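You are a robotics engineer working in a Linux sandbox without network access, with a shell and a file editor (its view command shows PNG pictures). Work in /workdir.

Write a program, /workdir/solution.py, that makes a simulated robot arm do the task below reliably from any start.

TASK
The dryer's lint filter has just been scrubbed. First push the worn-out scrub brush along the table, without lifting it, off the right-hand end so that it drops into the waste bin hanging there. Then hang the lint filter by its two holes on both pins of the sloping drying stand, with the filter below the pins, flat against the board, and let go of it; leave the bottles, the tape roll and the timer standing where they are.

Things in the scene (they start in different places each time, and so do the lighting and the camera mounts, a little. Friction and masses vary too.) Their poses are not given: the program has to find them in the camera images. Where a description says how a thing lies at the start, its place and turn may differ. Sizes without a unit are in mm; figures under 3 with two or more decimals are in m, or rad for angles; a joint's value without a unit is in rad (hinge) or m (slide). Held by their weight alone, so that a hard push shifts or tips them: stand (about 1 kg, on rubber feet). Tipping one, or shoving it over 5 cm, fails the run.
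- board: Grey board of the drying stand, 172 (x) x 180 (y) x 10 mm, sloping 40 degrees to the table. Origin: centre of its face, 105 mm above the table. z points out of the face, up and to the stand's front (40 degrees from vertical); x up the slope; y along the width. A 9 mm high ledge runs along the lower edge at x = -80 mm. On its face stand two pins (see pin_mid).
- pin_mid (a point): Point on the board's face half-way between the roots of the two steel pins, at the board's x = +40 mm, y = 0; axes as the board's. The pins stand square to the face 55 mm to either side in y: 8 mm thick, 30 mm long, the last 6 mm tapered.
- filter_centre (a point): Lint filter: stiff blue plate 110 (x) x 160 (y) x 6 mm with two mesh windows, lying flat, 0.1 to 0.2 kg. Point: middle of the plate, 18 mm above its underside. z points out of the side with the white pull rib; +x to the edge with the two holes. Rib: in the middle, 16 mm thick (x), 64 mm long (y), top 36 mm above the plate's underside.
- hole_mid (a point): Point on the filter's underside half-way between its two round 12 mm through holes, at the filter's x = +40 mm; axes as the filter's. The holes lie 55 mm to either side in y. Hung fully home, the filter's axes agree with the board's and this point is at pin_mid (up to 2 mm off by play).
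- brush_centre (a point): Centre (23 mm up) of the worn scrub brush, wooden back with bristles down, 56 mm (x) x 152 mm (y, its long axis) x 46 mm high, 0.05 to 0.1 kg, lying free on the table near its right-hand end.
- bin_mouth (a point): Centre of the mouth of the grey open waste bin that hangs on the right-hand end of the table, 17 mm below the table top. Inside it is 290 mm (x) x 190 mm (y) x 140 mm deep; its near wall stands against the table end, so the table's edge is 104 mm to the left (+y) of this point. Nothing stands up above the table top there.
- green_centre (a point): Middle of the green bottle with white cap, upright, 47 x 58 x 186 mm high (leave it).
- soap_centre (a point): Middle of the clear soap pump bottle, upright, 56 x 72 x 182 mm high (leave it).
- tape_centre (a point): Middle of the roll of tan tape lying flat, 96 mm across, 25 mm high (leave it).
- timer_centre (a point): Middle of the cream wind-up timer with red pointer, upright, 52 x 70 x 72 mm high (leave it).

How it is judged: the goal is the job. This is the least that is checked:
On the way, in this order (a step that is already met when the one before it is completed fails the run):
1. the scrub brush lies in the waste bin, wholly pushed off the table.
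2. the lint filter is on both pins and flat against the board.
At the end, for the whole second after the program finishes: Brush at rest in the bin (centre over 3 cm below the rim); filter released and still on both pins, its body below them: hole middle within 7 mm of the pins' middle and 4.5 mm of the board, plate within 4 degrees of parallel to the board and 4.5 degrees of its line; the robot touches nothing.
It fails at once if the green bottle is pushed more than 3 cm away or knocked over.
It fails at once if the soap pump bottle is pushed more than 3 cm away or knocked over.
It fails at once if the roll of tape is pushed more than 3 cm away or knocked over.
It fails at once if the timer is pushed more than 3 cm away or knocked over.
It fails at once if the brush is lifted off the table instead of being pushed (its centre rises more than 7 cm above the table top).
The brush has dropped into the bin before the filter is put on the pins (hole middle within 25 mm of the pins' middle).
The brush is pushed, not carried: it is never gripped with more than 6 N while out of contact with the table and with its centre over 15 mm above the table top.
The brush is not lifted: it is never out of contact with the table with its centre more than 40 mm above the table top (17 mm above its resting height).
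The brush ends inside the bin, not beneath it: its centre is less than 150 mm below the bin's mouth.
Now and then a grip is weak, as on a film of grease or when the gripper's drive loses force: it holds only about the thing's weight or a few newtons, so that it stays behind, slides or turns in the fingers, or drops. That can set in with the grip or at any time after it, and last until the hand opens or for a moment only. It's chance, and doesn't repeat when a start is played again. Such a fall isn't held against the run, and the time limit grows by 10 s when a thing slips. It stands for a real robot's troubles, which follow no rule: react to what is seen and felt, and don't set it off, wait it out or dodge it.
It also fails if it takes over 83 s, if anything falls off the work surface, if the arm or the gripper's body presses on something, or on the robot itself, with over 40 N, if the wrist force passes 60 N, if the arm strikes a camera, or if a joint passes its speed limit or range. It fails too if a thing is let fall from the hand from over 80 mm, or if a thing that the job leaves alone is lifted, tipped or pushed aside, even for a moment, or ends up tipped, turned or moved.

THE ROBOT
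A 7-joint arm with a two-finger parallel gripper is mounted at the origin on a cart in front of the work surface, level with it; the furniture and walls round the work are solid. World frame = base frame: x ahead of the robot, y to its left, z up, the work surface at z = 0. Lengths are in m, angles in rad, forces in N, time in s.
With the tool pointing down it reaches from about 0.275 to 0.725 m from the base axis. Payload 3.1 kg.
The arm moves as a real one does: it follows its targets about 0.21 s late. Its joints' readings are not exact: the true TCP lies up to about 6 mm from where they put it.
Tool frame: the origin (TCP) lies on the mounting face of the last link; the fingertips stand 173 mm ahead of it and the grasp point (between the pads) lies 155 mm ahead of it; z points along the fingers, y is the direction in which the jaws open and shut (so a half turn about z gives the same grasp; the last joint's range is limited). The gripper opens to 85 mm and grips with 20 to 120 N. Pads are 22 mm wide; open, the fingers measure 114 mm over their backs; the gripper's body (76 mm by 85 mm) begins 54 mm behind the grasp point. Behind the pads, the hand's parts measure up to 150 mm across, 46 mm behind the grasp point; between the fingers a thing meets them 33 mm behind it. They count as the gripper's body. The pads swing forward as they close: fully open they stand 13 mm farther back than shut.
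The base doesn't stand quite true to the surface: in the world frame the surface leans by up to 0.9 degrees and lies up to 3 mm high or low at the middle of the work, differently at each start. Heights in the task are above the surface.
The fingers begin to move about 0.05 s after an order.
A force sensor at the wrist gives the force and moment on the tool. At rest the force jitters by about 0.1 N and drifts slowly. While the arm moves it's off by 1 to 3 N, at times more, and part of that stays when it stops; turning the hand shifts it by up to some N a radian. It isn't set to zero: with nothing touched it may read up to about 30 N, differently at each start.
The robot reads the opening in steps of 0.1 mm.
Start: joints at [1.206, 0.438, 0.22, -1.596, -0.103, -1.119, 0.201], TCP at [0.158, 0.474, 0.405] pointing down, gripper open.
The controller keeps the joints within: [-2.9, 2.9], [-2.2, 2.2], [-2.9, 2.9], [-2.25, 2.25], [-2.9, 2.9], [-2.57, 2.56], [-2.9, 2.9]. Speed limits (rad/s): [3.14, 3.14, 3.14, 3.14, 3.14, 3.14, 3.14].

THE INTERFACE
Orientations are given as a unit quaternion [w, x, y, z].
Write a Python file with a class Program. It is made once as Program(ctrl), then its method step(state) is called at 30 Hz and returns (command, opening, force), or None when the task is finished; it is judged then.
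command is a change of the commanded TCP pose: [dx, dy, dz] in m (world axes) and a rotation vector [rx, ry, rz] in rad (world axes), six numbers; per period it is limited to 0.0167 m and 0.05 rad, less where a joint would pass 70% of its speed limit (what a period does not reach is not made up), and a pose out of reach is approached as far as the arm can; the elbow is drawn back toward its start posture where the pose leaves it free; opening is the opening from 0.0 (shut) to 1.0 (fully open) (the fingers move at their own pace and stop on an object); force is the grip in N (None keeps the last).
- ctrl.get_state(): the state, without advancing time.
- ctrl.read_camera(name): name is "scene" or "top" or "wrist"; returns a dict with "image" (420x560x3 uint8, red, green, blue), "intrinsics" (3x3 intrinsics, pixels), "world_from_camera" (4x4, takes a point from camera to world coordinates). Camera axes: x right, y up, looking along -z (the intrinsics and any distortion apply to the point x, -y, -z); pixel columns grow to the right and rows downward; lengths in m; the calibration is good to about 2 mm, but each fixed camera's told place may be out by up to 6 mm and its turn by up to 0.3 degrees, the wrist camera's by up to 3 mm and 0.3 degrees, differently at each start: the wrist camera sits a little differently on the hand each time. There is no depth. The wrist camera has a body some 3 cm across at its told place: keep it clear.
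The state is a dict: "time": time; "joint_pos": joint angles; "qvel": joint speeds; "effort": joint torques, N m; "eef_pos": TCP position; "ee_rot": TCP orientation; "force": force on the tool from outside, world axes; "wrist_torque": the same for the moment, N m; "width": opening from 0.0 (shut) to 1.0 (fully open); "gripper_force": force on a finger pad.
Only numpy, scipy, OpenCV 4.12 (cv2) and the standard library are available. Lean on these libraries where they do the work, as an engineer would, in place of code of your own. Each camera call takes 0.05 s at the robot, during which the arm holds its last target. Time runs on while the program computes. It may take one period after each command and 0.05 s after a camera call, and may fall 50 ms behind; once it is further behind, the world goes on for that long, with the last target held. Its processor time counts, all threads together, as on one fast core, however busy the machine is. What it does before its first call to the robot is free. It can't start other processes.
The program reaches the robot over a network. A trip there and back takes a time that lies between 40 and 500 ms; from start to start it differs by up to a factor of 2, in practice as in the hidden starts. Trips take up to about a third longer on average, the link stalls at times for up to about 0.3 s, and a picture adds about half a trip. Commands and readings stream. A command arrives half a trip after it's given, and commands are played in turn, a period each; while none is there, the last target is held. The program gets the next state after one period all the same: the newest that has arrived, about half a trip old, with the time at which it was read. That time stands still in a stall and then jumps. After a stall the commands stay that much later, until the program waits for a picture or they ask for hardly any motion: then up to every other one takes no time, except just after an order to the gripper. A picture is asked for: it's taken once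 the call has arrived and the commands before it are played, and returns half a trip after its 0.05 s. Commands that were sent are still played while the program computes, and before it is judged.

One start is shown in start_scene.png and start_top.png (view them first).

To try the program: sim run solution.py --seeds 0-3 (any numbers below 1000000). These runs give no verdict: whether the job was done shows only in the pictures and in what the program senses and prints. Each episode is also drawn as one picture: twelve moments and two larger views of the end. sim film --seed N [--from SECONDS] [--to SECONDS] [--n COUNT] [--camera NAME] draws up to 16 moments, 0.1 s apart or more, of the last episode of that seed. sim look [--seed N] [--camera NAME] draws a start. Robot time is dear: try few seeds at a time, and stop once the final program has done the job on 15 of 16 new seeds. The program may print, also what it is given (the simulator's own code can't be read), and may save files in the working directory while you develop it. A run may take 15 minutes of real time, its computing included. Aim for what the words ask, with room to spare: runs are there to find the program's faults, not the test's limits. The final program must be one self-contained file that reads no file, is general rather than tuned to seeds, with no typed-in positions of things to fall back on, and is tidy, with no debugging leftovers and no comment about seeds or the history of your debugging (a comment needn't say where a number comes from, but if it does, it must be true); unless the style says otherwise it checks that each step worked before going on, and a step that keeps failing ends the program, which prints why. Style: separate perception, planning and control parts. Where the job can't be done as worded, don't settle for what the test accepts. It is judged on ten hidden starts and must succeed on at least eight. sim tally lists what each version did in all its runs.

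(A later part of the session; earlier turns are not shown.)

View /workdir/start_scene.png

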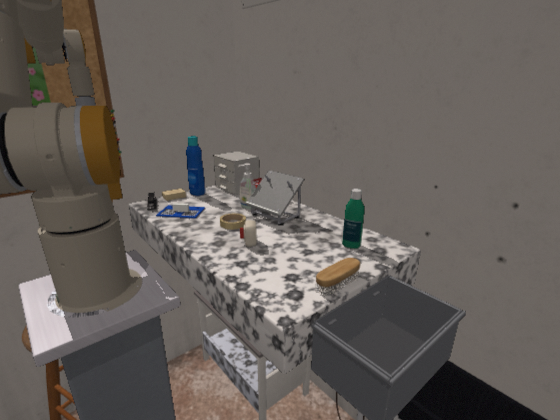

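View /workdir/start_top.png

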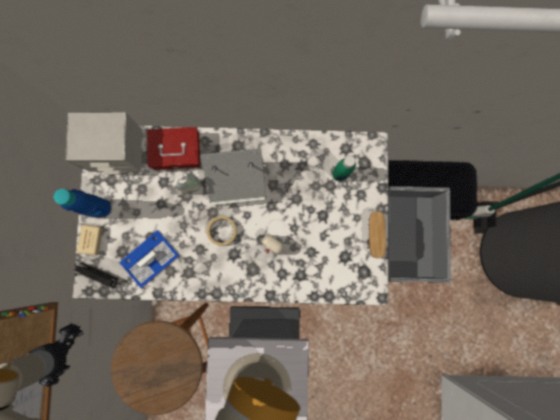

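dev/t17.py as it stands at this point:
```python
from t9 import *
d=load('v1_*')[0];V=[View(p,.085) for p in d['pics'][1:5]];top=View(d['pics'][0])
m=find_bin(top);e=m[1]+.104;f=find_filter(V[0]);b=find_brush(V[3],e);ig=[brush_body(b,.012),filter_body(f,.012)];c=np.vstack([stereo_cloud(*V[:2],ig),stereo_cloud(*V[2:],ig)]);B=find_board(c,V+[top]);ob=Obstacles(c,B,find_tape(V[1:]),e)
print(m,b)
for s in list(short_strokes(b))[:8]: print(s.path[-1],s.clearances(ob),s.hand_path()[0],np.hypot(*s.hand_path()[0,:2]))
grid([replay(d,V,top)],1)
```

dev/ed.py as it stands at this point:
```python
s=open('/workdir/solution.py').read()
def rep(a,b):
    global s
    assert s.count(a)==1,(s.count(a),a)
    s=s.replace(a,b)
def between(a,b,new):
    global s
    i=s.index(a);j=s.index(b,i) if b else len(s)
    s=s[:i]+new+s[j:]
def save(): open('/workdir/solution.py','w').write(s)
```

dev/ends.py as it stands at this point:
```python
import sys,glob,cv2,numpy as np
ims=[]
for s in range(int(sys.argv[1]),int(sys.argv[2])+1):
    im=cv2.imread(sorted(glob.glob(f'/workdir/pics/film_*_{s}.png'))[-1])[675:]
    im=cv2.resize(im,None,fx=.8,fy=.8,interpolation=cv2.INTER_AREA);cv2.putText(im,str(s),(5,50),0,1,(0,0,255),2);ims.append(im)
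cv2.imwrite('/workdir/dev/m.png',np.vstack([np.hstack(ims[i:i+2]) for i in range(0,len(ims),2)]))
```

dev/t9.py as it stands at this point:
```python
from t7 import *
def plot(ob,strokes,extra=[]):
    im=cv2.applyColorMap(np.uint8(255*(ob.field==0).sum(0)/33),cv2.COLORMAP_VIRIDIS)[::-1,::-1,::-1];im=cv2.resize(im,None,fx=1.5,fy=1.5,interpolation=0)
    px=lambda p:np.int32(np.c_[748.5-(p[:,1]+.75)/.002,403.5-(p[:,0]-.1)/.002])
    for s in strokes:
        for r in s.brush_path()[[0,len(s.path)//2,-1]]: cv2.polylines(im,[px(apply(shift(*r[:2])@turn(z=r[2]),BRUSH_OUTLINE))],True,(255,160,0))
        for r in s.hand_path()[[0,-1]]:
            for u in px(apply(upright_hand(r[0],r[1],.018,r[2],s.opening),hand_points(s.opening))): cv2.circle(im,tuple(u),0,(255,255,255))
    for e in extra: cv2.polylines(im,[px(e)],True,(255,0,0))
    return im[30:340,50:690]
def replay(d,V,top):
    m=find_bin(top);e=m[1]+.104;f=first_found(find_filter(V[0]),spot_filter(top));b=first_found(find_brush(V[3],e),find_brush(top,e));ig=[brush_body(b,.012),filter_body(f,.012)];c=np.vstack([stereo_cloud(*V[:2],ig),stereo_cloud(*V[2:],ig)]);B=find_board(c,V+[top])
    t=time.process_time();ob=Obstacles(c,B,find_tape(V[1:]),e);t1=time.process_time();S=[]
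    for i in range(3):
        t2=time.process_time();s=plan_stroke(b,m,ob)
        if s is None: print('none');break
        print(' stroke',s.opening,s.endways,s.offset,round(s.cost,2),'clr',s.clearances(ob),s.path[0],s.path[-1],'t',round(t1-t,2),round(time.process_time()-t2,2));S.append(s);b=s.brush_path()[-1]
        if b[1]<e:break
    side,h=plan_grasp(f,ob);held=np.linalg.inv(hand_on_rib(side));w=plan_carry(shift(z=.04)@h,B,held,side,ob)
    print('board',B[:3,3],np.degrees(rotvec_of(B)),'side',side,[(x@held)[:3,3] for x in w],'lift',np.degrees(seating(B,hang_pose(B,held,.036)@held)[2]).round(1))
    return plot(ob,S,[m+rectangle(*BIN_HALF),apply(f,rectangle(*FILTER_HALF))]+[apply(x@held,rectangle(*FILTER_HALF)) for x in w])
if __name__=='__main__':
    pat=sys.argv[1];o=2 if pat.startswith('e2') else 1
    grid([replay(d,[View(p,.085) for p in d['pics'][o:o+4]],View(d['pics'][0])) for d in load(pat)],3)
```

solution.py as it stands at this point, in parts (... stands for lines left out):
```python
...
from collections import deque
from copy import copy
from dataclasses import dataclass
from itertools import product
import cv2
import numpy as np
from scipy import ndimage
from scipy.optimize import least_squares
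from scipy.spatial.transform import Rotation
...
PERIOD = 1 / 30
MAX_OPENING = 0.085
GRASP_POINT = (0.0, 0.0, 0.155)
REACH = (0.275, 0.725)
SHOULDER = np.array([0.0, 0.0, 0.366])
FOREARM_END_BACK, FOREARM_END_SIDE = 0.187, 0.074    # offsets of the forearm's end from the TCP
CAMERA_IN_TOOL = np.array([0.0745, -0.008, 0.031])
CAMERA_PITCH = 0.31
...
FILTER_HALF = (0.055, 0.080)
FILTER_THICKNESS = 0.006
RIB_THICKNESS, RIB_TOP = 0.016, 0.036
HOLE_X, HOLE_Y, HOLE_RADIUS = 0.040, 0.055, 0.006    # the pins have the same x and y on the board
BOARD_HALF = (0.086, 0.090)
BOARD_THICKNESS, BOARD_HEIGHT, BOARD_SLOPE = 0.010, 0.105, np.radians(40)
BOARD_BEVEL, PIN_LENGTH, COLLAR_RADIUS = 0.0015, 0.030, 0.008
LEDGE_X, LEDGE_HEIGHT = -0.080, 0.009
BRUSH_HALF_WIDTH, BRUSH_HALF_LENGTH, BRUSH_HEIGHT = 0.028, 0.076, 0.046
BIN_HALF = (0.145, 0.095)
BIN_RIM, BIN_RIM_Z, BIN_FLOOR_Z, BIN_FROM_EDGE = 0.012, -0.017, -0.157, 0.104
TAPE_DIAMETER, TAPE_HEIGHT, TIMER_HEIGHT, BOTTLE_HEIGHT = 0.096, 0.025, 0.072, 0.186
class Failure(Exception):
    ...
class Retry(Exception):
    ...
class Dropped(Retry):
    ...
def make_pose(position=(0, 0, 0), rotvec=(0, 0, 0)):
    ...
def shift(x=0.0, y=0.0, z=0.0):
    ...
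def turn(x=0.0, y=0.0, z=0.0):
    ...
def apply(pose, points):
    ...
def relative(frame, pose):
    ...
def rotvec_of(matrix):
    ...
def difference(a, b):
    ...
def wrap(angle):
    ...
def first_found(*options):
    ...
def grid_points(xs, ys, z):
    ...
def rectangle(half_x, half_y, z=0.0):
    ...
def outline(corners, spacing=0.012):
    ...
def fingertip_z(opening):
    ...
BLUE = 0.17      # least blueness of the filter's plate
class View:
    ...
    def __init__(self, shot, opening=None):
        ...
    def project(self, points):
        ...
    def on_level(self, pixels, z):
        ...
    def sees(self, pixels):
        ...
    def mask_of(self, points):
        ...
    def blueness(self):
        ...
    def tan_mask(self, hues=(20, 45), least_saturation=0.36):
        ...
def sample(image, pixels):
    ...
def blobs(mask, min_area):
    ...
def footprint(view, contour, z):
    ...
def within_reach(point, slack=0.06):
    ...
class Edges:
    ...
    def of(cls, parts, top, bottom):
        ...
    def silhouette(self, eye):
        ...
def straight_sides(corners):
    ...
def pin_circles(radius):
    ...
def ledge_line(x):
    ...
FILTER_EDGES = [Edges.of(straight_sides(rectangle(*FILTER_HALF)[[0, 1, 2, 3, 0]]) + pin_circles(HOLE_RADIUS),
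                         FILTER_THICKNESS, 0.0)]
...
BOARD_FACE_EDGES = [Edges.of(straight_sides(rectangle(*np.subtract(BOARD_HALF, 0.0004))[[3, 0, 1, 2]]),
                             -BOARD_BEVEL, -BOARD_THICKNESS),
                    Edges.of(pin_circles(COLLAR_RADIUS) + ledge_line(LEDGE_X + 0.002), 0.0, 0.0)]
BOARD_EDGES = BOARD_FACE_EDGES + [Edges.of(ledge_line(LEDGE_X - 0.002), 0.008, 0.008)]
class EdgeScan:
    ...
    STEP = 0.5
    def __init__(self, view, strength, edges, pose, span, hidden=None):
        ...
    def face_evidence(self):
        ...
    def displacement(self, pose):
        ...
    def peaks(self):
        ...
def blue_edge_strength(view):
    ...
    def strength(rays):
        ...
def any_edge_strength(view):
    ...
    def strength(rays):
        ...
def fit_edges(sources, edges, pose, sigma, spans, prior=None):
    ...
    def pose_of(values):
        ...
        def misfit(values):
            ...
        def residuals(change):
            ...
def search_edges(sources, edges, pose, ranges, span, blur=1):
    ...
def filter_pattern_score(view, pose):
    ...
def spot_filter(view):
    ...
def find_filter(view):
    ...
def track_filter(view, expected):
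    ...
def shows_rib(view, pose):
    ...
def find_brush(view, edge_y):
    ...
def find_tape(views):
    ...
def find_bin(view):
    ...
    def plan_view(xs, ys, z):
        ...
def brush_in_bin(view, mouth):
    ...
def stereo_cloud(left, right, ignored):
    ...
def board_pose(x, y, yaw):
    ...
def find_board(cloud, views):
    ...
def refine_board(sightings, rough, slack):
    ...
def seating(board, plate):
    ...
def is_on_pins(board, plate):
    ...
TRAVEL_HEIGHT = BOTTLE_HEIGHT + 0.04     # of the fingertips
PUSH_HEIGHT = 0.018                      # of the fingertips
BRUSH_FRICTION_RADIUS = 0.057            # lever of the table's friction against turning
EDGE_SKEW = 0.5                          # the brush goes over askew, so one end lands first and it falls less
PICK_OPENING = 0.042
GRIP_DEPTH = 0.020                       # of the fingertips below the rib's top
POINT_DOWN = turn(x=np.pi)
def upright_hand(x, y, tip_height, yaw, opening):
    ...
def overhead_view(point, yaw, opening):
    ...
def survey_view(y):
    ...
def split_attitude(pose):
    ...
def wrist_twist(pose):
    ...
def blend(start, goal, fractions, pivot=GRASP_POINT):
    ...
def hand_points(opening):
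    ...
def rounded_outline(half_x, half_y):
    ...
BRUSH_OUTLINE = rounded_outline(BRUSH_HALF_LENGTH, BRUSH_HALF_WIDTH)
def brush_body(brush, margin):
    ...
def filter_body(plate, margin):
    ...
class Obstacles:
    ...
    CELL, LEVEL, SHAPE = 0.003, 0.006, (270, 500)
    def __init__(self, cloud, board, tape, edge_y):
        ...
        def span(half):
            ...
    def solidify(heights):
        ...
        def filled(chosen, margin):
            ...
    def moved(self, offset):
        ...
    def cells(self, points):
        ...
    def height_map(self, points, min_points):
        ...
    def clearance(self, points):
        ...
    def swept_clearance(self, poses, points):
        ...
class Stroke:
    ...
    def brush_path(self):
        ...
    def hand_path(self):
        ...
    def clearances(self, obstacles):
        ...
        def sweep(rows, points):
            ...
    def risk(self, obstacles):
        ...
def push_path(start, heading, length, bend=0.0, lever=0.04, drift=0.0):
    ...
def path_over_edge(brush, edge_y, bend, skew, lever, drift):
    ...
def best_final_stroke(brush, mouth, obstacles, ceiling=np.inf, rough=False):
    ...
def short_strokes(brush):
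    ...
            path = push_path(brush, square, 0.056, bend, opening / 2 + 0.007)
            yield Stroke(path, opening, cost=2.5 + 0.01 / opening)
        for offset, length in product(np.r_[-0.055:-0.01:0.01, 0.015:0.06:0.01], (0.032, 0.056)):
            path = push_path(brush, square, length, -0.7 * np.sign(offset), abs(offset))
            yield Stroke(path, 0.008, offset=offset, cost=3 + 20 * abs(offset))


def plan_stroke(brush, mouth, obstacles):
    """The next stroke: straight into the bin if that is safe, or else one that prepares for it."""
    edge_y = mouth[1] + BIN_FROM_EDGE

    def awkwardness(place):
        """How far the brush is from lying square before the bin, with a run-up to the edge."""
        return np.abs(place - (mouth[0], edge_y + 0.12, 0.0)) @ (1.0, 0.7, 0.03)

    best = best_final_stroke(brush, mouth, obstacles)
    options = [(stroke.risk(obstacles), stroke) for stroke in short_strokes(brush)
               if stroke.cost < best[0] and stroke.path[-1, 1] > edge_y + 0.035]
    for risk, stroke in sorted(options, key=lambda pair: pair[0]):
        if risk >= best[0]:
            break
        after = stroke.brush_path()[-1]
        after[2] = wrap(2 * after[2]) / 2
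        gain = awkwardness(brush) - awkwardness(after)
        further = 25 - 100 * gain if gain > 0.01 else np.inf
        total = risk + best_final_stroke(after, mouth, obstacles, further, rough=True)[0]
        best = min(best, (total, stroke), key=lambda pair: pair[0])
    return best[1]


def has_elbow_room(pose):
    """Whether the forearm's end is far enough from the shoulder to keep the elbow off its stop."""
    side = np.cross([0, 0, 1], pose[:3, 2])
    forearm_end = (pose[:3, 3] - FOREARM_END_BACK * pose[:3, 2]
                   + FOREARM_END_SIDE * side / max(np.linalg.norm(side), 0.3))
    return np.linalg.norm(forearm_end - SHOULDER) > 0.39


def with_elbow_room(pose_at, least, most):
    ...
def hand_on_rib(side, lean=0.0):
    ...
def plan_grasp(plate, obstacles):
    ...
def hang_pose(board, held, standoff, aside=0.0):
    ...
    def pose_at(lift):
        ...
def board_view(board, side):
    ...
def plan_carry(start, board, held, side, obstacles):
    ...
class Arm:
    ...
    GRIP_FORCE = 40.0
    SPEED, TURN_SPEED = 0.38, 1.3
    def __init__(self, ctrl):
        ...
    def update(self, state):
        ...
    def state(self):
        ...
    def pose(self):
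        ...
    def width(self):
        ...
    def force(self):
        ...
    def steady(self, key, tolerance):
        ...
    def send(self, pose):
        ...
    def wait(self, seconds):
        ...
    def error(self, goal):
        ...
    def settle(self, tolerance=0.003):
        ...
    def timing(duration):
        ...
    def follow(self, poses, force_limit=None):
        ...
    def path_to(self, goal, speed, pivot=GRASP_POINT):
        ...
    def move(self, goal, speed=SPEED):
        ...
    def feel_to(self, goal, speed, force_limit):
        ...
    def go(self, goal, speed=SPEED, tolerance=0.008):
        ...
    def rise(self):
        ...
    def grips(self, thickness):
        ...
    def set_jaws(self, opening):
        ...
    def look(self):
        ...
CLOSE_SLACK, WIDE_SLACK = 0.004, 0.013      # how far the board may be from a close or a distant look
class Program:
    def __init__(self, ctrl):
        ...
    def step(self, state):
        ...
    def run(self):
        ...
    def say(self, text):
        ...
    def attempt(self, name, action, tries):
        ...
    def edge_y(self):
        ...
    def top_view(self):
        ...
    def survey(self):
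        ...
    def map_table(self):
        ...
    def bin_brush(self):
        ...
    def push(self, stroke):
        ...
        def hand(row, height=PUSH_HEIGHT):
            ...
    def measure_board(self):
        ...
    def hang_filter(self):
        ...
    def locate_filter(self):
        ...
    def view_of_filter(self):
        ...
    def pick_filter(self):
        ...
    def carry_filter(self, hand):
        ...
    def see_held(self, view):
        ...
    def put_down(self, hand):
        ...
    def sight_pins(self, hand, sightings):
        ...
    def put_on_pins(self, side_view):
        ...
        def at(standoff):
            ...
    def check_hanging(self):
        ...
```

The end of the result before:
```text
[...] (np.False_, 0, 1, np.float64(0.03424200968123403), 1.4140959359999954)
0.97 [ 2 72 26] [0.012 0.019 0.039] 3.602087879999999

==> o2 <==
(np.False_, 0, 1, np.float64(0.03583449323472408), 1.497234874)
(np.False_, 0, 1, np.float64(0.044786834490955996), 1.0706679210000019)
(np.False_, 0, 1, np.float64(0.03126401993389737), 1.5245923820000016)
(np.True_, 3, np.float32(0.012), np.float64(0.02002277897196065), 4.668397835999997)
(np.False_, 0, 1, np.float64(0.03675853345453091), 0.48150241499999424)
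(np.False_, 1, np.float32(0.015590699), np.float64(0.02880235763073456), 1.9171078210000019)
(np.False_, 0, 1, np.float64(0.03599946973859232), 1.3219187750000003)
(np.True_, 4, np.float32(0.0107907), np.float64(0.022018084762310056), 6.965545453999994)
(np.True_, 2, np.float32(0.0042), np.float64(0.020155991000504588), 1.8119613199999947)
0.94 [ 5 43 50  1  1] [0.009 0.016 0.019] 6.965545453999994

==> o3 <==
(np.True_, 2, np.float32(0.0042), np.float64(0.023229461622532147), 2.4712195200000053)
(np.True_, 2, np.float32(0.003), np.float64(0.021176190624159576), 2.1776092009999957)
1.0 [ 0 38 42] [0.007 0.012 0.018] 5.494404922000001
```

```bash
cd /workdir/dev; export OMP_NUM_THREADS=1 OPENBLAS_NUM_THREADS=1; cat >> t17.py <<'E'
for i in range(5):
    r,s=best_final_stroke(b,m,ob); print(b,r,s and (s.cost,s.opening,s.clearances(ob),s.path[-1]),best_final_stroke(b,m,ob,rough=True)[0])
    s=plan_stroke(b,m,ob);b=s.brush_path()[-1];b[2]=wrap(2*b[2])/2
    if b[1]<e: break
E
python3 t17.py | tail -6
```

View /workdir/dev/s2.png

```text
 stroke 0.045 False 0.0 2.72 clr [0.025 0.049] [ 0.578 -0.322  2.092] [ 0.561 -0.269  1.692] t 0.88 0.86
 stroke 0.045 False 0.0 2.72 clr [0.06 0.06] [ 0.561 -0.269  1.692] [ 0.567 -0.214  1.292] t 0.88 0.69
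 stroke 0.045 False 0.0 2.72 clr [0.06 0.06] [ 0.567 -0.214  4.434] [ 0.551 -0.268  4.434] t 0.88 0.77
board [0.669 0.067 0.106] [ -3.808 -39.896  -9.198] side 1 [array([0.449, 0.348, 0.064]), array([0.414, 0.254, 0.098]), array([0.597, 0.034, 0.184]), array([0.622, 0.029, 0.154])] lift 2.3
[ 0.578 -0.322  0.521] inf None inf
[ 0.561 -0.269  0.121] 0.8149880262868814 (np.float64(0.5747102377678495), 0.07, array([0.06, 0.06], dtype=float32), array([ 0.466, -0.468, -2.071])) 0.8149880262868814
```

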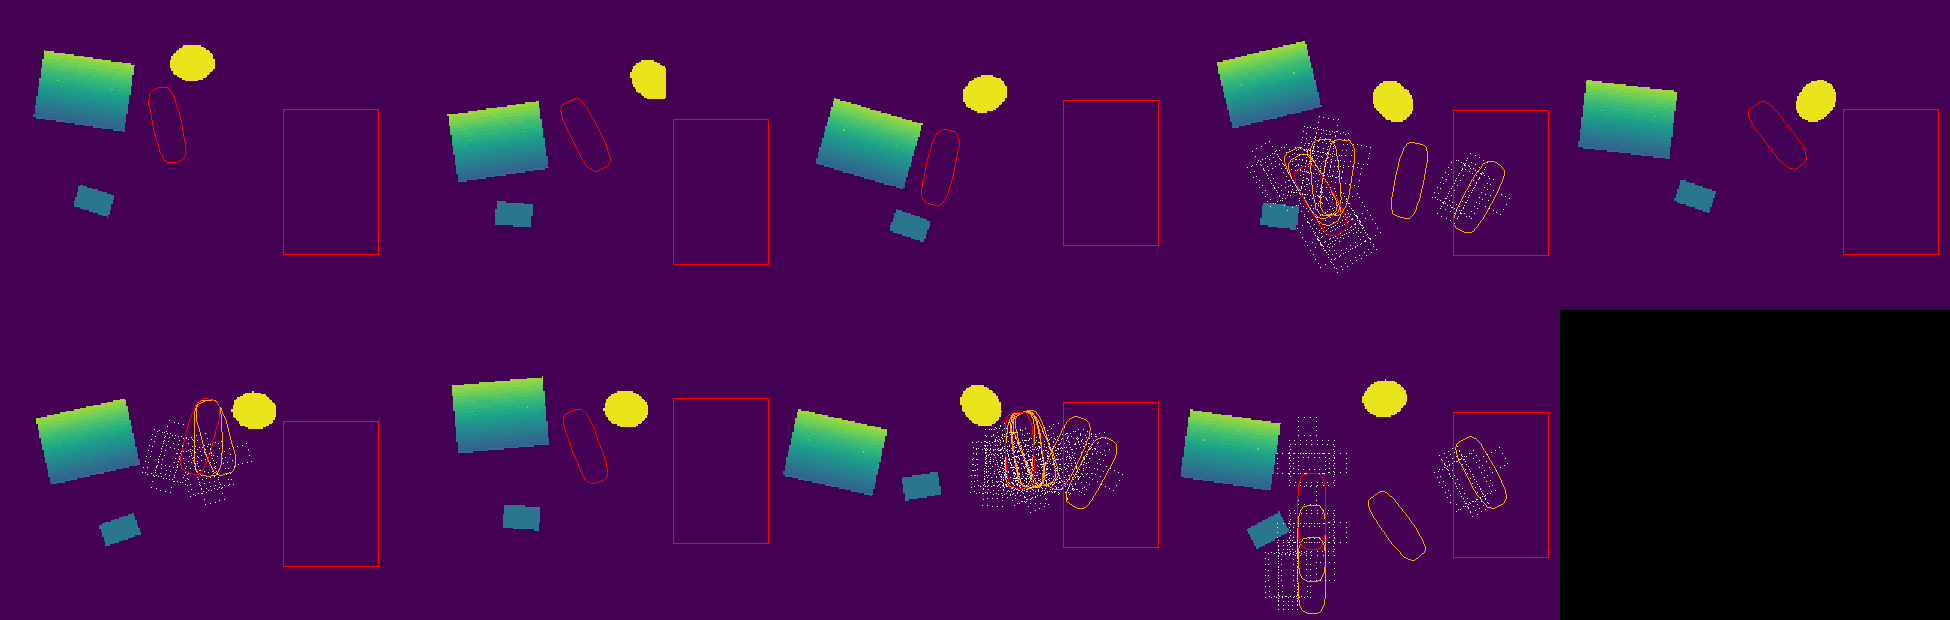

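```bash
cd /workdir/dev; export OMP_NUM_THREADS=1 OPENBLAS_NUM_THREADS=1; sed -i 's/S.append(s);b=s.brush_path()\[-1\]/S.append(s);b=s.brush_path()[-1];b[2]=wrap(2*b[2])\/2/' t9.py
python3 - <<'E'
from ed import *
between('def plan_stroke','def has_elbow_room','''def best_plan(brush, mouth, obstacles, most_strokes, ceiling=np.inf, rough=False):
    """Total risk and first stroke of the safest way into the bin, or (ceiling, None)."""
    best = best_final_stroke(brush, mouth, obstacles, ceiling, rough)
    if most_strokes == 1:
        return best
    on_table = (REACH[0] + 0.06, mouth[1] + BIN_FROM_EDGE + 0.035)
    options = [(stroke.risk(obstacles), stroke) for stroke in short_strokes(brush)
               if stroke.cost < best[0] and (stroke.path[-1, :2] > on_table).all()]
    for risk, stroke in sorted(options, key=lambda pair: pair[0]):
        if risk >= best[0]:
            break
        after = stroke.brush_path()[-1]
        after[2] = wrap(2 * after[2]) / 2
        further, next_stroke = best_plan(after, mouth, obstacles, most_strokes - 1, best[0] - risk, rough=True)
        if next_stroke is not None:
            best = (risk + further, stroke)
    return best


def plan_stroke(brush, mouth, obstacles):
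    """The next stroke: straight into the bin if that is safe, or else one that prepares for it."""
    risk, stroke = best_plan(brush, mouth, obstacles, 2)
    if risk > 20:
        stroke = first_found(best_plan(brush, mouth, obstacles, 3, risk)[1], stroke)
    return stroke


''')
save()
E
python3 t17.py | tail -5; (python3 t18.py 1 100 1 > o1 & python3 t18.py 2 100 .05 > o2 & python3 t15.py 3 80 > o3 & python3 t9.py 'r[1-5]_*' | grep -v board > o4; wait; tail -n14 o1 o2 o3; cat o4)
```

```text
 stroke 0.045 False 0.0 2.72 clr [0.025 0.049] [ 0.578 -0.322  2.092] [ 0.561 -0.269  1.692] t 0.89 0.62
 stroke 0.07 False 0.0 0.57 clr [0.06 0.06] [ 0.561 -0.269 -1.449] [ 0.466 -0.468 -2.071] t 0.89 0.15
board [0.669 0.067 0.106] [ -3.808 -39.896  -9.198] side 1 [array([0.449, 0.348, 0.064]), array([0.414, 0.254, 0.098]), array([0.597, 0.034, 0.184]), array([0.622, 0.029, 0.154])] lift 2.3
[ 0.578 -0.322  0.521] inf None inf
[ 0.561 -0.269  0.121] 0.8149880262868814 (np.float64(0.5747102377678495), 0.07, array([0.06, 0.06], dtype=float32), array([ 0.466, -0.468, -2.071])) 0.8149880262868814
==> o1 <==
(np.False_, 0, 1, np.float64(0.027633255363124283), 9.641661147999997)
(np.False_, 0, 1, np.float64(0.02093989295288008), 3.1546398419999946)
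(np.False_, 0, 1, np.float64(0.03424200968123403), 3.5405818419999946)
0.97 [ 3 71 26] [0.012 0.019 0.04 ] 9.641661147999997

==> o2 <==
(np.True_, 3, np.float32(0.0042), np.float64(0.03583449323472408), 30.029055757)
(np.False_, 0, 1, np.float64(0.044786834490955996), 7.328951715000002)
(np.False_, 0, 1, np.float64(0.03126401993389737), 2.981647577000004)
(np.True_, 3, np.float32(0.015), np.float64(0.021177333639857295), 5.552006375999994)
(np.True_, 3, np.float32(0.012), np.float64(0.02002277897196065), 7.770451990999987)
(np.False_, 0, 1, np.float64(0.03675853345453091), 1.1426726159999987)
(np.False_, 0, 1, np.float64(0.03599946973859232), 4.313784647999995)
(np.True_, 3, np.float32(0.0042), np.float64(0.020155991000504588), 8.13207700700002)
0.96 [ 4 42 50  4] [0.009 0.015 0.019] 30.029055757

==> o3 <==
(np.True_, 3, np.float32(0.009), np.float64(0.026431916814392845), 6.024150473000006)
(np.True_, 3, np.float32(0.0131814), np.float64(0.022965579645233436), 10.140255550000006)
(np.True_, 3, np.float32(0.018), np.float64(0.023229461622532147), 9.248538953000008)
(np.True_, 3, np.float32(0.009), np.float64(0.021176190624159576), 4.4706630130000065)
1.0 [ 0 38 38  4] [0.008 0.012 0.018] 10.140255550000006
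 stroke 0.04 False 0.0 1.83 clr [0.011 0.035] [ 0.488 -0.157 -0.992] [ 0.444 -0.483 -2.071] t 1.01 1.22
 stroke 0.008 False -0.014999999999999993 3.3 clr [0.018 0.038] [ 0.428 -0.137 -1.203] [ 0.454 -0.187 -0.945] t 1.1 1.72
 stroke 0.07 False 0.0 0.47 clr [0.042 0.06 ] [ 0.454 -0.187 -0.945] [ 0.523 -0.474 -1.071] t 1.1 0.15
 stroke 0.04 False 0.0 2.31 clr [0.007 0.022] [ 0.535 -0.154 -1.046] [ 0.437 -0.475 -2.071] t 0.94 1.37
 stroke 0.07 False 0.0 1.7 clr [0.06 0.06] [ 0.349 -0.3   -1.487] [ 0.496 -0.476 -1.071] t 0.92 0.13
 stroke 0.055 False 0.0 0.5 clr [0.019 0.044] [ 0.387 -0.189 -1.107] [ 0.538 -0.472 -1.071] t 0.94 0.27
 stroke 0.07 False 0.0 0.31 clr [0.051 0.06 ] [ 0.427 -0.201 -1.68 ] [ 0.544 -0.479 -1.071] t 1.07 0.15
 stroke 0.07 False 0.0 0.34 clr [0.015 0.041] [ 0.466 -0.259 -1.423] [ 0.518 -0.471 -1.071] t 1.08 0.54
 stroke 0.07 False 0.0 0.45 clr [0.049 0.06 ] [ 0.461 -0.257 -1.5  ] [ 0.487 -0.476 -1.071] t 0.93 0.2
 stroke 0.016 False 0.0 3.12 clr [0.012 0.017] [ 0.535 -0.154 -1.034] [ 0.558 -0.205 -1.292] t 0.93 5.34
 stroke 0.008 False 0.05500000000000001 4.1 clr [0.045 0.031] [ 0.558 -0.205  1.849] [ 0.556 -0.173  1.308] t 0.93 1.87
 stroke 0.07 False 0.0 0.08 clr [0.012 0.022] [ 0.556 -0.173 -1.834] [ 0.46  -0.476 -2.071] t 0.93 0.62
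 stroke 0.07 False 0.0 0.29 clr [0.022 0.058] [ 0.434 -0.186 -1.431] [ 0.485 -0.477 -1.071] t 1.08 0.25
 stroke 0.008 False -0.014999999999999993 3.3 clr [0.019 0.03 ] [ 0.537 -0.168 -1.606] [ 0.541 -0.224 -1.347] t 1.0 1.86
 stroke 0.07 False 0.0 0.41 clr [0.028 0.06 ] [ 0.541 -0.224 -1.347] [ 0.48  -0.467 -2.071] t 1.0 0.22
 stroke 0.055 False 0.0 0.91 clr [0.014 0.041] [ 0.445 -0.226 -0.982] [ 0.517 -0.471 -1.071] t 0.92 0.82
 stroke 0.008 False -0.055 4.1 clr [0.012 0.027] [ 0.514 -0.208 -1.616] [ 0.532 -0.259 -0.916] t 1.06 1.79
 stroke 0.055 False 0.0 1.75 clr [0.007 0.025] [ 0.532 -0.259 -0.916] [ 0.453 -0.469 -2.071] t 1.06 2.14
 stroke 0.07 False 0.0 0.08 clr [0.06 0.06] [ 0.453 -0.257 -1.375] [ 0.529 -0.482 -1.071] t 0.99 0.13
 stroke 0.008 False -0.055 4.1 clr [0.012 0.027] [ 0.514 -0.208 -1.616] [ 0.532 -0.259 -0.916] t 0.91 1.83
 stroke 0.055 False 0.0 1.75 clr [0.007 0.025] [ 0.532 -0.259 -0.916] [ 0.453 -0.469 -2.071] t 0.91 2.24
 stroke 0.07 False 0.0 0.42 clr [0.06 0.06] [ 0.428 -0.318 -1.444] [ 0.536 -0.466 -1.071] t 1.0 0.2
 stroke 0.024 True 0.0 2.5 clr [0.023 0.017] [ 0.395 -0.158 -0.665] [ 0.496 -0.237 -0.665] t 0.94 0.65
 stroke 0.07 False 0.0 0.95 clr [0.042 0.06 ] [ 0.496 -0.237 -2.236] [ 0.554 -0.472 -1.071] t 0.94 0.17
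```

```bash
cd /workdir; awk 'length>120' solution.py; md5sum solution.py; sim run solution.py --seeds 203; sim run solution.py --seeds 300-303; sim tally | tail -1; python3 dev/ends.py 300 303
```

View /workdir/dev/m.png

```text
9ab1f6acf145af9a73e64264c88704b8  solution.py
seed 203: ran (59.26 s, 0.68 s of it while the program computed)
  peaks (forces smoothed over 0.04 s; joint_speed as a share of its limit): {'wrist_N': 13.22, 'joint_speed': 0.64}
  printed:
    [ 29.2 s] the brush is in the bin
    [ 57.9 s] the holes are 2.1 mm off the pins and 0.4 mm above the board; the plate is 0.2 degrees off parallel
    [ 57.9 s] done: the brush is in the bin and the filter hangs on both pins
seed 203 drawn, picture: /workdir/pics/film_57_203.png
1 run
seed 300: ran (47.71 s, 0.57 s of it while the program computed)
  peaks (forces smoothed over 0.04 s; joint_speed as a share of its limit): {'wrist_N': 7.99, 'joint_speed': 0.41}
  printed:
    [ 20.3 s] the brush is in the bin
    [ 46.3 s] the holes are 2.4 mm off the pins and -0.9 mm above the board; the plate is 1.0 degrees off parallel
    [ 46.3 s] done: the brush is in the bin and the filter hangs on both pins
seed 301: ran (48.72 s, 0.62 s of it while the program computed)
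  peaks (forces smoothed over 0.04 s; joint_speed as a share of its limit): {'wrist_N': 10.33, 'joint_speed': 0.45}
  printed:
    [ 22.3 s] the brush is in the bin
    [ 47.4 s] the holes are 0.9 mm off the pins and 1.6 mm above the board; the plate is 1.6 degrees off parallel
    [ 47.4 s] done: the brush is in the bin and the filter hangs on both pins
seed 302: ran (45.77 s, 0.49 s of it while the program computed)
  peaks (forces smoothed over 0.04 s; joint_speed as a share of its limit): {'wrist_N': 8.14, 'joint_speed': 0.44}
  printed:
    [ 20.2 s] the brush is in the bin
    [ 44.4 s] the holes are 2.7 mm off the pins and -1.3 mm above the board; the plate is 0.8 degrees off parallel
    [ 44.4 s] done: the brush is in the bin and the filter hangs on both pins
seed 303: ran (47.62 s, 0.52 s of it while the program computed)
  peaks (forces smoothed over 0.04 s; joint_speed as a share of its limit): {'wrist_N': 9.1, 'joint_speed': 0.46}
  printed:
    [ 20.4 s] the brush is in the bin
    [ 46.2 s] the holes are 2.2 mm off the pins and -0.4 mm above the board; the plate is 0.6 degrees off parallel
    [ 46.2 s] done: the brush is in the bin and the filter hangs on both pins
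seed 300 drawn, picture: /workdir/pics/film_61_300.png
seed 301 drawn, picture: /workdir/pics/film_61_301.png
seed 302 drawn, picture: /workdir/pics/film_61_302.png
seed 303 drawn, picture: /workdir/pics/film_61_303.png
4 run
version 19, solution.py as it stands: 5 runs, on seeds 203,300-303; peak wrist force 13 N, highest fall 57 mm, largest shift of a thing to be left alone 0 mm
```

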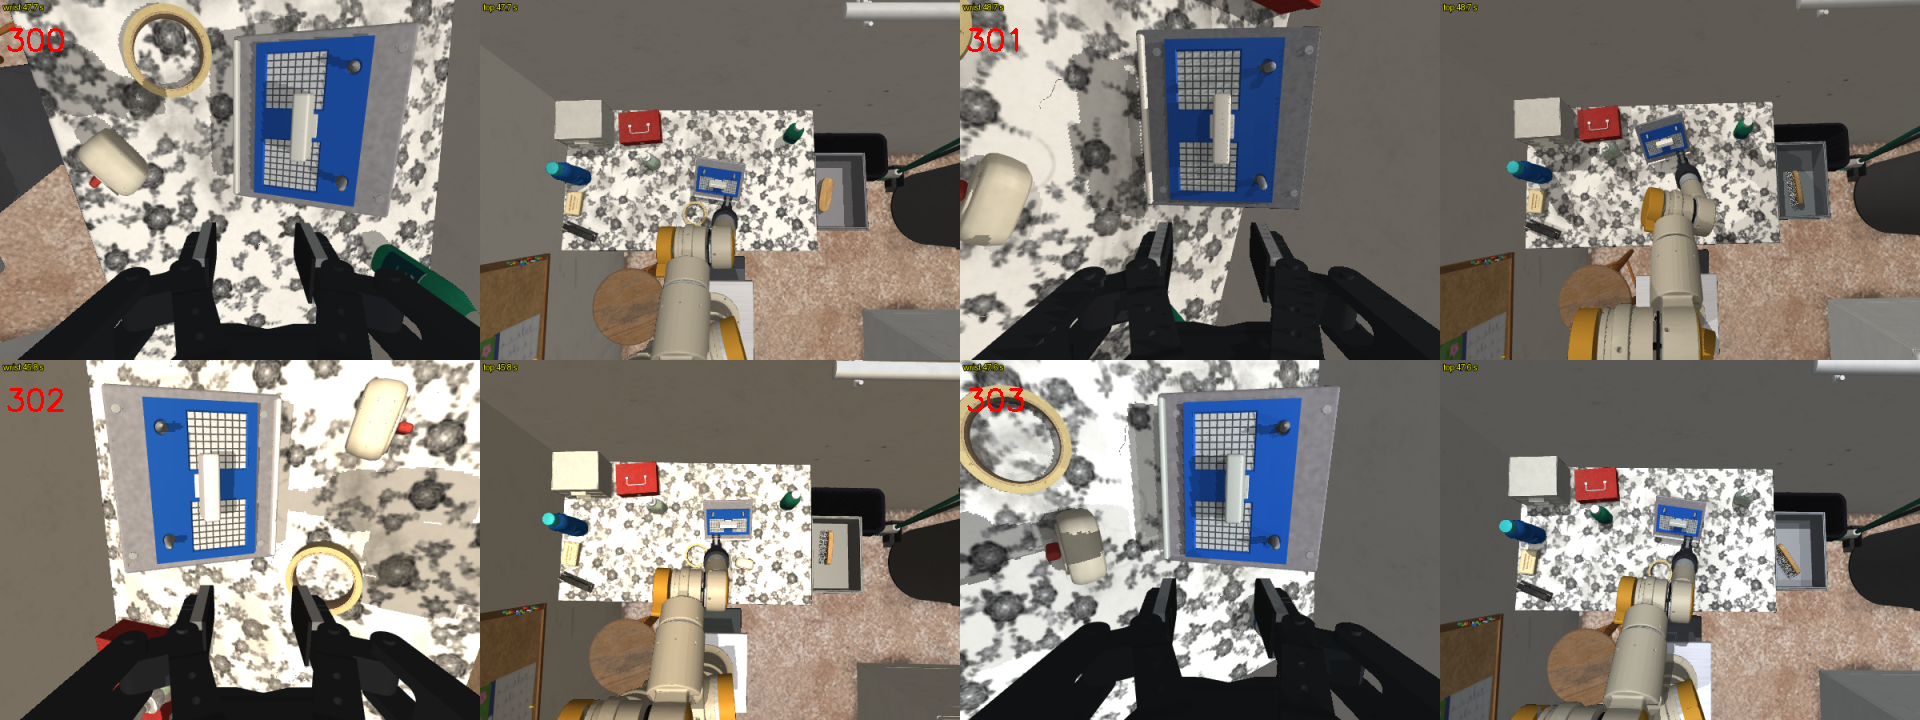

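```bash
cd /workdir; sim run solution.py --seeds 304-307 | grep -v drawn; sim tally | tail -1; python3 dev/ends.py 304 307
```

View /workdir/dev/m.png

```text
seed 304: ran (46.42 s, 0.49 s of it while the program computed)
  peaks (forces smoothed over 0.04 s; joint_speed as a share of its limit): {'wrist_N': 7.15, 'joint_speed': 0.58}
  printed:
    [ 19.5 s] the brush is in the bin
    [ 45.1 s] the holes are 2.4 mm off the pins and -0.1 mm above the board; the plate is 0.8 degrees off parallel
    [ 45.1 s] done: the brush is in the bin and the filter hangs on both pins
seed 305: ran (50.37 s, 0.53 s of it while the program computed)
  peaks (forces smoothed over 0.04 s; joint_speed as a share of its limit): {'wrist_N': 7.67, 'joint_speed': 0.63}
  printed:
    [ 21.8 s] the brush is in the bin
    [ 48.9 s] the holes are 2.5 mm off the pins and -0.6 mm above the board; the plate is 0.6 degrees off parallel
    [ 48.9 s] done: the brush is in the bin and the filter hangs on both pins
seed 306: ran (60.3 s, 0.79 s of it while the program computed)
  peaks (forces smoothed over 0.04 s; joint_speed as a share of its limit): {'wrist_N': 8.77, 'joint_speed': 0.42}
  printed:
    [ 34.1 s] the brush is in the bin
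    [ 58.9 s] the holes are 2.2 mm off the pins and -0.7 mm above the board; the plate is 0.8 degrees off parallel
    [ 58.9 s] done: the brush is in the bin and the filter hangs on both pins
seed 307: ran (46.94 s, 0.54 s of it while the program computed)
  peaks (forces smoothed over 0.04 s; joint_speed as a share of its limit): {'wrist_N': 12.29, 'joint_speed': 0.43}
  printed:
    [ 20.7 s] the brush is in the bin
    [ 45.5 s] the holes are 1.9 mm off the pins and 0.3 mm above the board; the plate is 0.3 degrees off parallel
    [ 45.5 s] done: the brush is in the bin and the filter hangs on both pins
4 run
version 19, solution.py as it stands: 9 runs, on seeds 203,300-307; peak wrist force 13 N, highest fall 63 mm, largest shift of a thing to be left alone 0 mm
```

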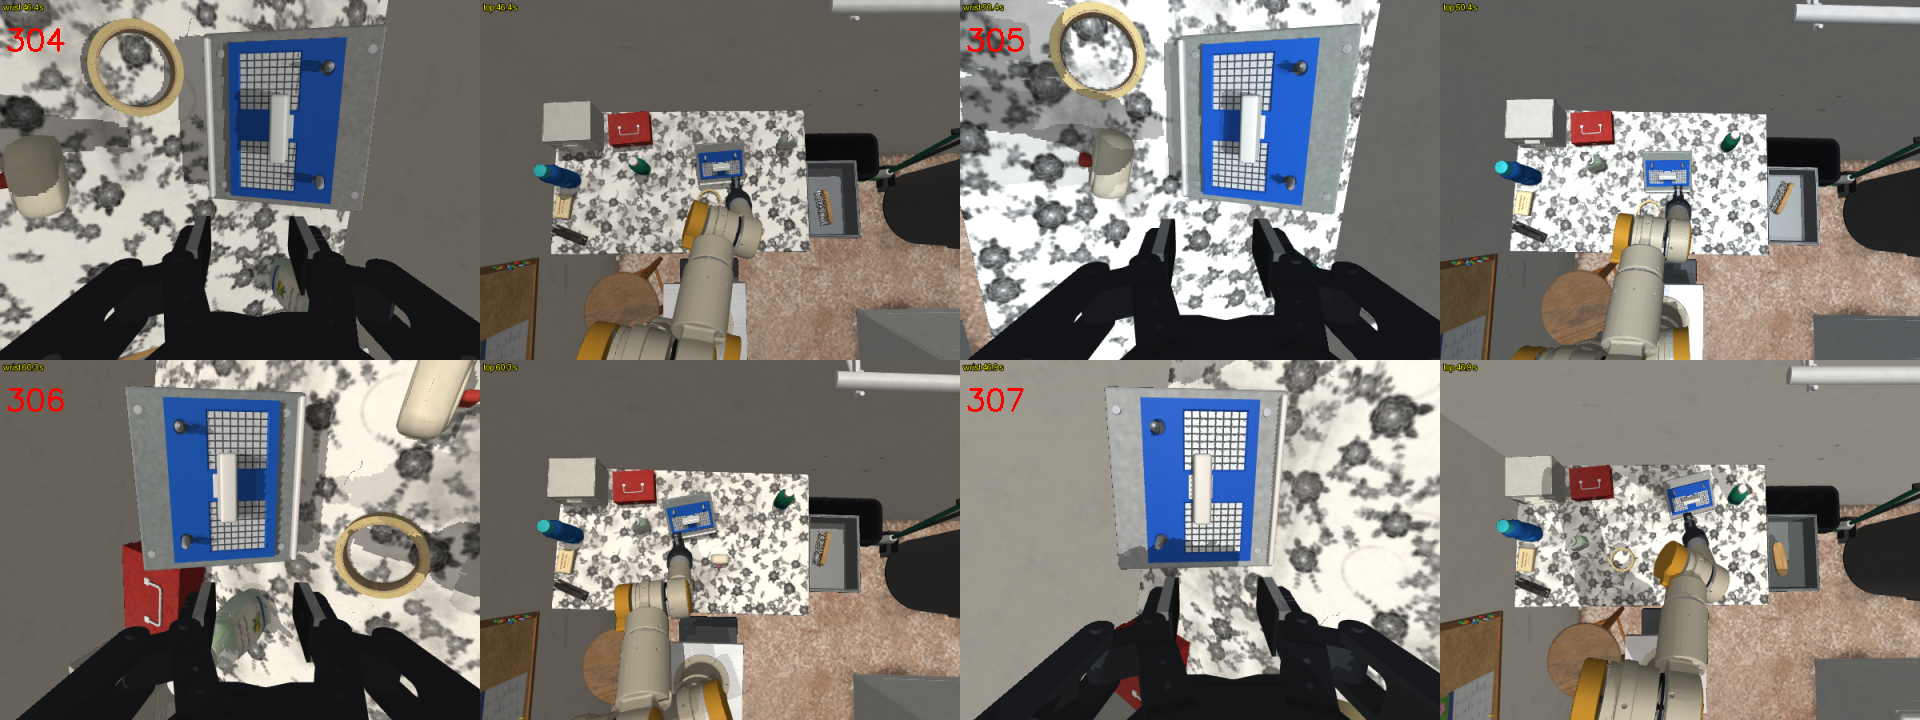

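```bash
cd /workdir; sim run solution.py --seeds 308-311 | grep -v drawn; sim tally | tail -1; python3 dev/ends.py 308 311
```

View /workdir/dev/m.png

```text
seed 308: ran (57.28 s, 0.95 s of it while the program computed)
  peaks (forces smoothed over 0.04 s; joint_speed as a share of its limit): {'wrist_N': 9.32, 'joint_speed': 0.45}
  printed:
    [ 31.1 s] the brush is in the bin
    [ 55.9 s] the holes are 2.5 mm off the pins and -0.6 mm above the board; the plate is 0.9 degrees off parallel
    [ 55.9 s] done: the brush is in the bin and the filter hangs on both pins
seed 309: ran (45.76 s, 0.64 s of it while the program computed)
  peaks (forces smoothed over 0.04 s; joint_speed as a share of its limit): {'wrist_N': 9.94, 'joint_speed': 0.48}
  printed:
    [ 20.1 s] the brush is in the bin
    [ 44.4 s] the holes are 2.0 mm off the pins and -0.3 mm above the board; the plate is 0.9 degrees off parallel
    [ 44.4 s] done: the brush is in the bin and the filter hangs on both pins
seed 310: ran (47.22 s, 0.43 s of it while the program computed)
  peaks (forces smoothed over 0.04 s; joint_speed as a share of its limit): {'wrist_N': 8.67, 'joint_speed': 0.57}
  printed:
    [ 20.6 s] the brush is in the bin
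    [ 30.6 s] the grip is weak or askew; letting go
    [ 45.9 s] the holes are 1.5 mm off the pins and 0.1 mm above the board; the plate is 0.4 degrees off parallel
    [ 45.9 s] done: the brush is in the bin and the filter hangs on both pins
seed 311: ran (43.24 s, 0.79 s of it while the program computed)
  peaks (forces smoothed over 0.04 s; joint_speed as a share of its limit): {'wrist_N': 12.48, 'joint_speed': 0.45}
  printed:
    [ 19.6 s] the brush is in the bin
    [ 41.9 s] the holes are 2.2 mm off the pins and -0.4 mm above the board; the plate is 0.8 degrees off parallel
    [ 41.9 s] done: the brush is in the bin and the filter hangs on both pins
4 run
version 19, solution.py as it stands: 13 runs, on seeds 203,300-311; peak wrist force 13 N, highest fall 63 mm, largest shift of a thing to be left alone 0 mm
```

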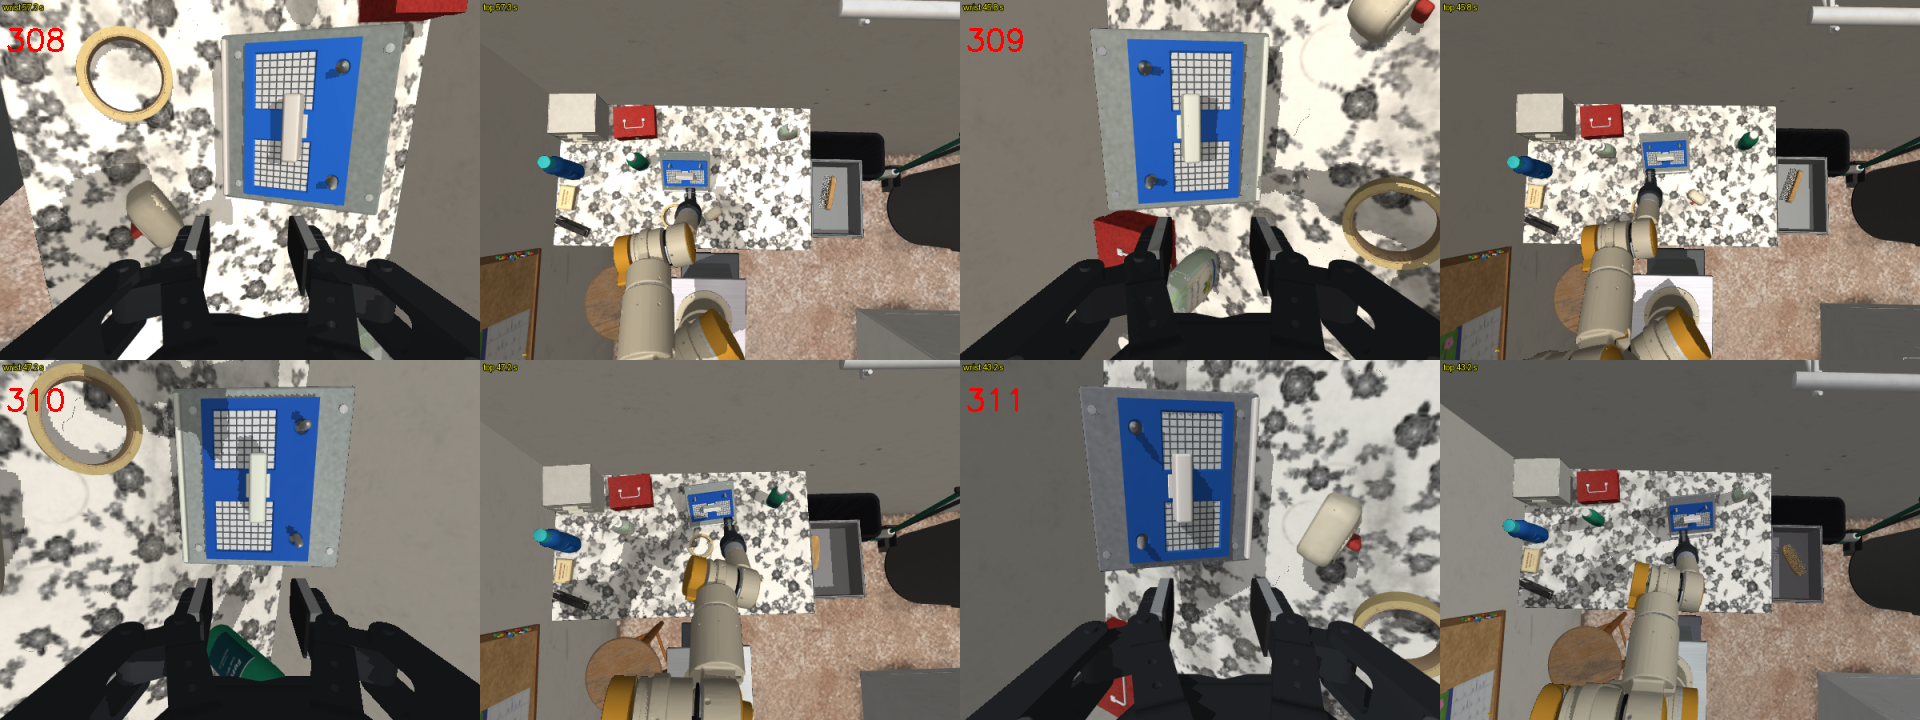

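```bash
cd /workdir; sim run solution.py --seeds 312-315 | grep -v drawn; sim tally | tail -9; python3 dev/ends.py 312 315; md5sum solution.py
```

View /workdir/dev/m.png

```text
seed 312: ran (48.93 s, 0.62 s of it while the program computed)
  peaks (forces smoothed over 0.04 s; joint_speed as a share of its limit): {'wrist_N': 6.95, 'joint_speed': 0.56}
  printed:
    [ 20.2 s] the brush is in the bin
    [ 47.6 s] the holes are 2.4 mm off the pins and -0.9 mm above the board; the plate is 1.0 degrees off parallel
    [ 47.6 s] done: the brush is in the bin and the filter hangs on both pins
seed 313: ran (45.68 s, 0.44 s of it while the program computed)
  peaks (forces smoothed over 0.04 s; joint_speed as a share of its limit): {'wrist_N': 8.84, 'joint_speed': 0.57}
  printed:
    [ 20.8 s] the brush is in the bin
    [ 44.4 s] the holes are 2.2 mm off the pins and -0.1 mm above the board; the plate is 0.4 degrees off parallel
    [ 44.4 s] done: the brush is in the bin and the filter hangs on both pins
seed 314: ran (44.51 s, 0.55 s of it while the program computed)
  peaks (forces smoothed over 0.04 s; joint_speed as a share of its limit): {'wrist_N': 6.29, 'joint_speed': 0.44}
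  printed:
    [ 18.5 s] the brush is in the bin
    [ 43.2 s] the holes are 2.2 mm off the pins and -0.2 mm above the board; the plate is 0.6 degrees off parallel
    [ 43.2 s] done: the brush is in the bin and the filter hangs on both pins
seed 315: ran (45.55 s, 0.54 s of it while the program computed)
  peaks (forces smoothed over 0.04 s; joint_speed as a share of its limit): {'wrist_N': 7.12, 'joint_speed': 0.53}
  printed:
    [ 20.5 s] the brush is in the bin
    [ 44.2 s] the holes are 1.7 mm off the pins and -1.1 mm above the board; the plate is 1.1 degrees off parallel
    [ 44.2 s] done: the brush is in the bin and the filter hangs on both pins
4 run
version 11, dev/rec.py: 3 runs, on seeds 17-19; peak wrist force 23 N, highest fall 72 mm, largest shift of a thing to be left alone 0 mm
version 12, dev/rec.py: 1 runs, on seeds 9; peak wrist force 2 N, highest fall 57 mm, largest shift of a thing to be left alone 0 mm
version 13, dev/rec.py: 2 runs, on seeds 7,11; peak wrist force 2 N, highest fall 55 mm, largest shift of a thing to be left alone 0 mm
version 14, solution.py: 4 runs, on seeds 100-103; peak wrist force 44 N, highest fall 62 mm, largest shift of a thing to be left alone 0 mm
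version 15, dev/rec.py: 1 runs, on seeds 100; peak wrist force 31 N, highest fall 42 mm, largest shift of a thing to be left alone 0 mm
version 16, dev/rec.py: 1 runs, on seeds 100; peak wrist force 8 N, highest fall 0 mm, largest shift of a thing to be left alone 0 mm
version 17, solution.py: 4 runs, on seeds 200-203; peak wrist force 9 N, highest fall 58 mm, largest shift of a thing to be left alone 0 mm
version 18, dev/rec.py: 1 runs, on seeds 203; peak wrist force 2 N, highest fall 0 mm, largest shift of a thing to be left alone 0 mm
version 19, solution.py as it stands: 17 runs, on seeds 203,300-315; peak wrist force 13 N, highest fall 63 mm, largest shift of a thing to be left alone 0 mm
9ab1f6acf145af9a73e64264c88704b8  solution.py
```

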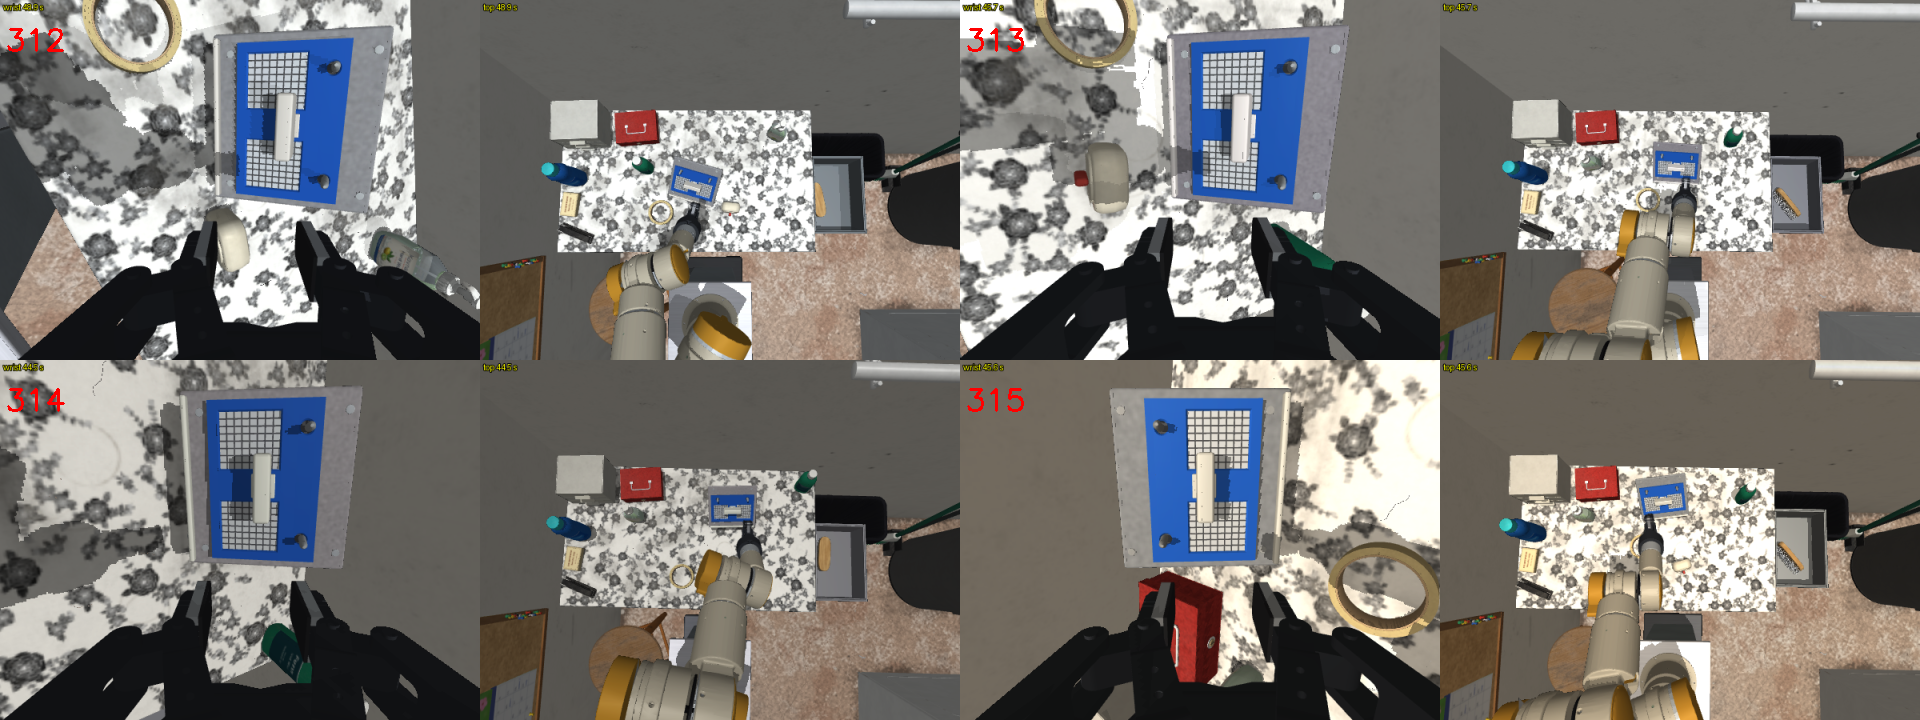

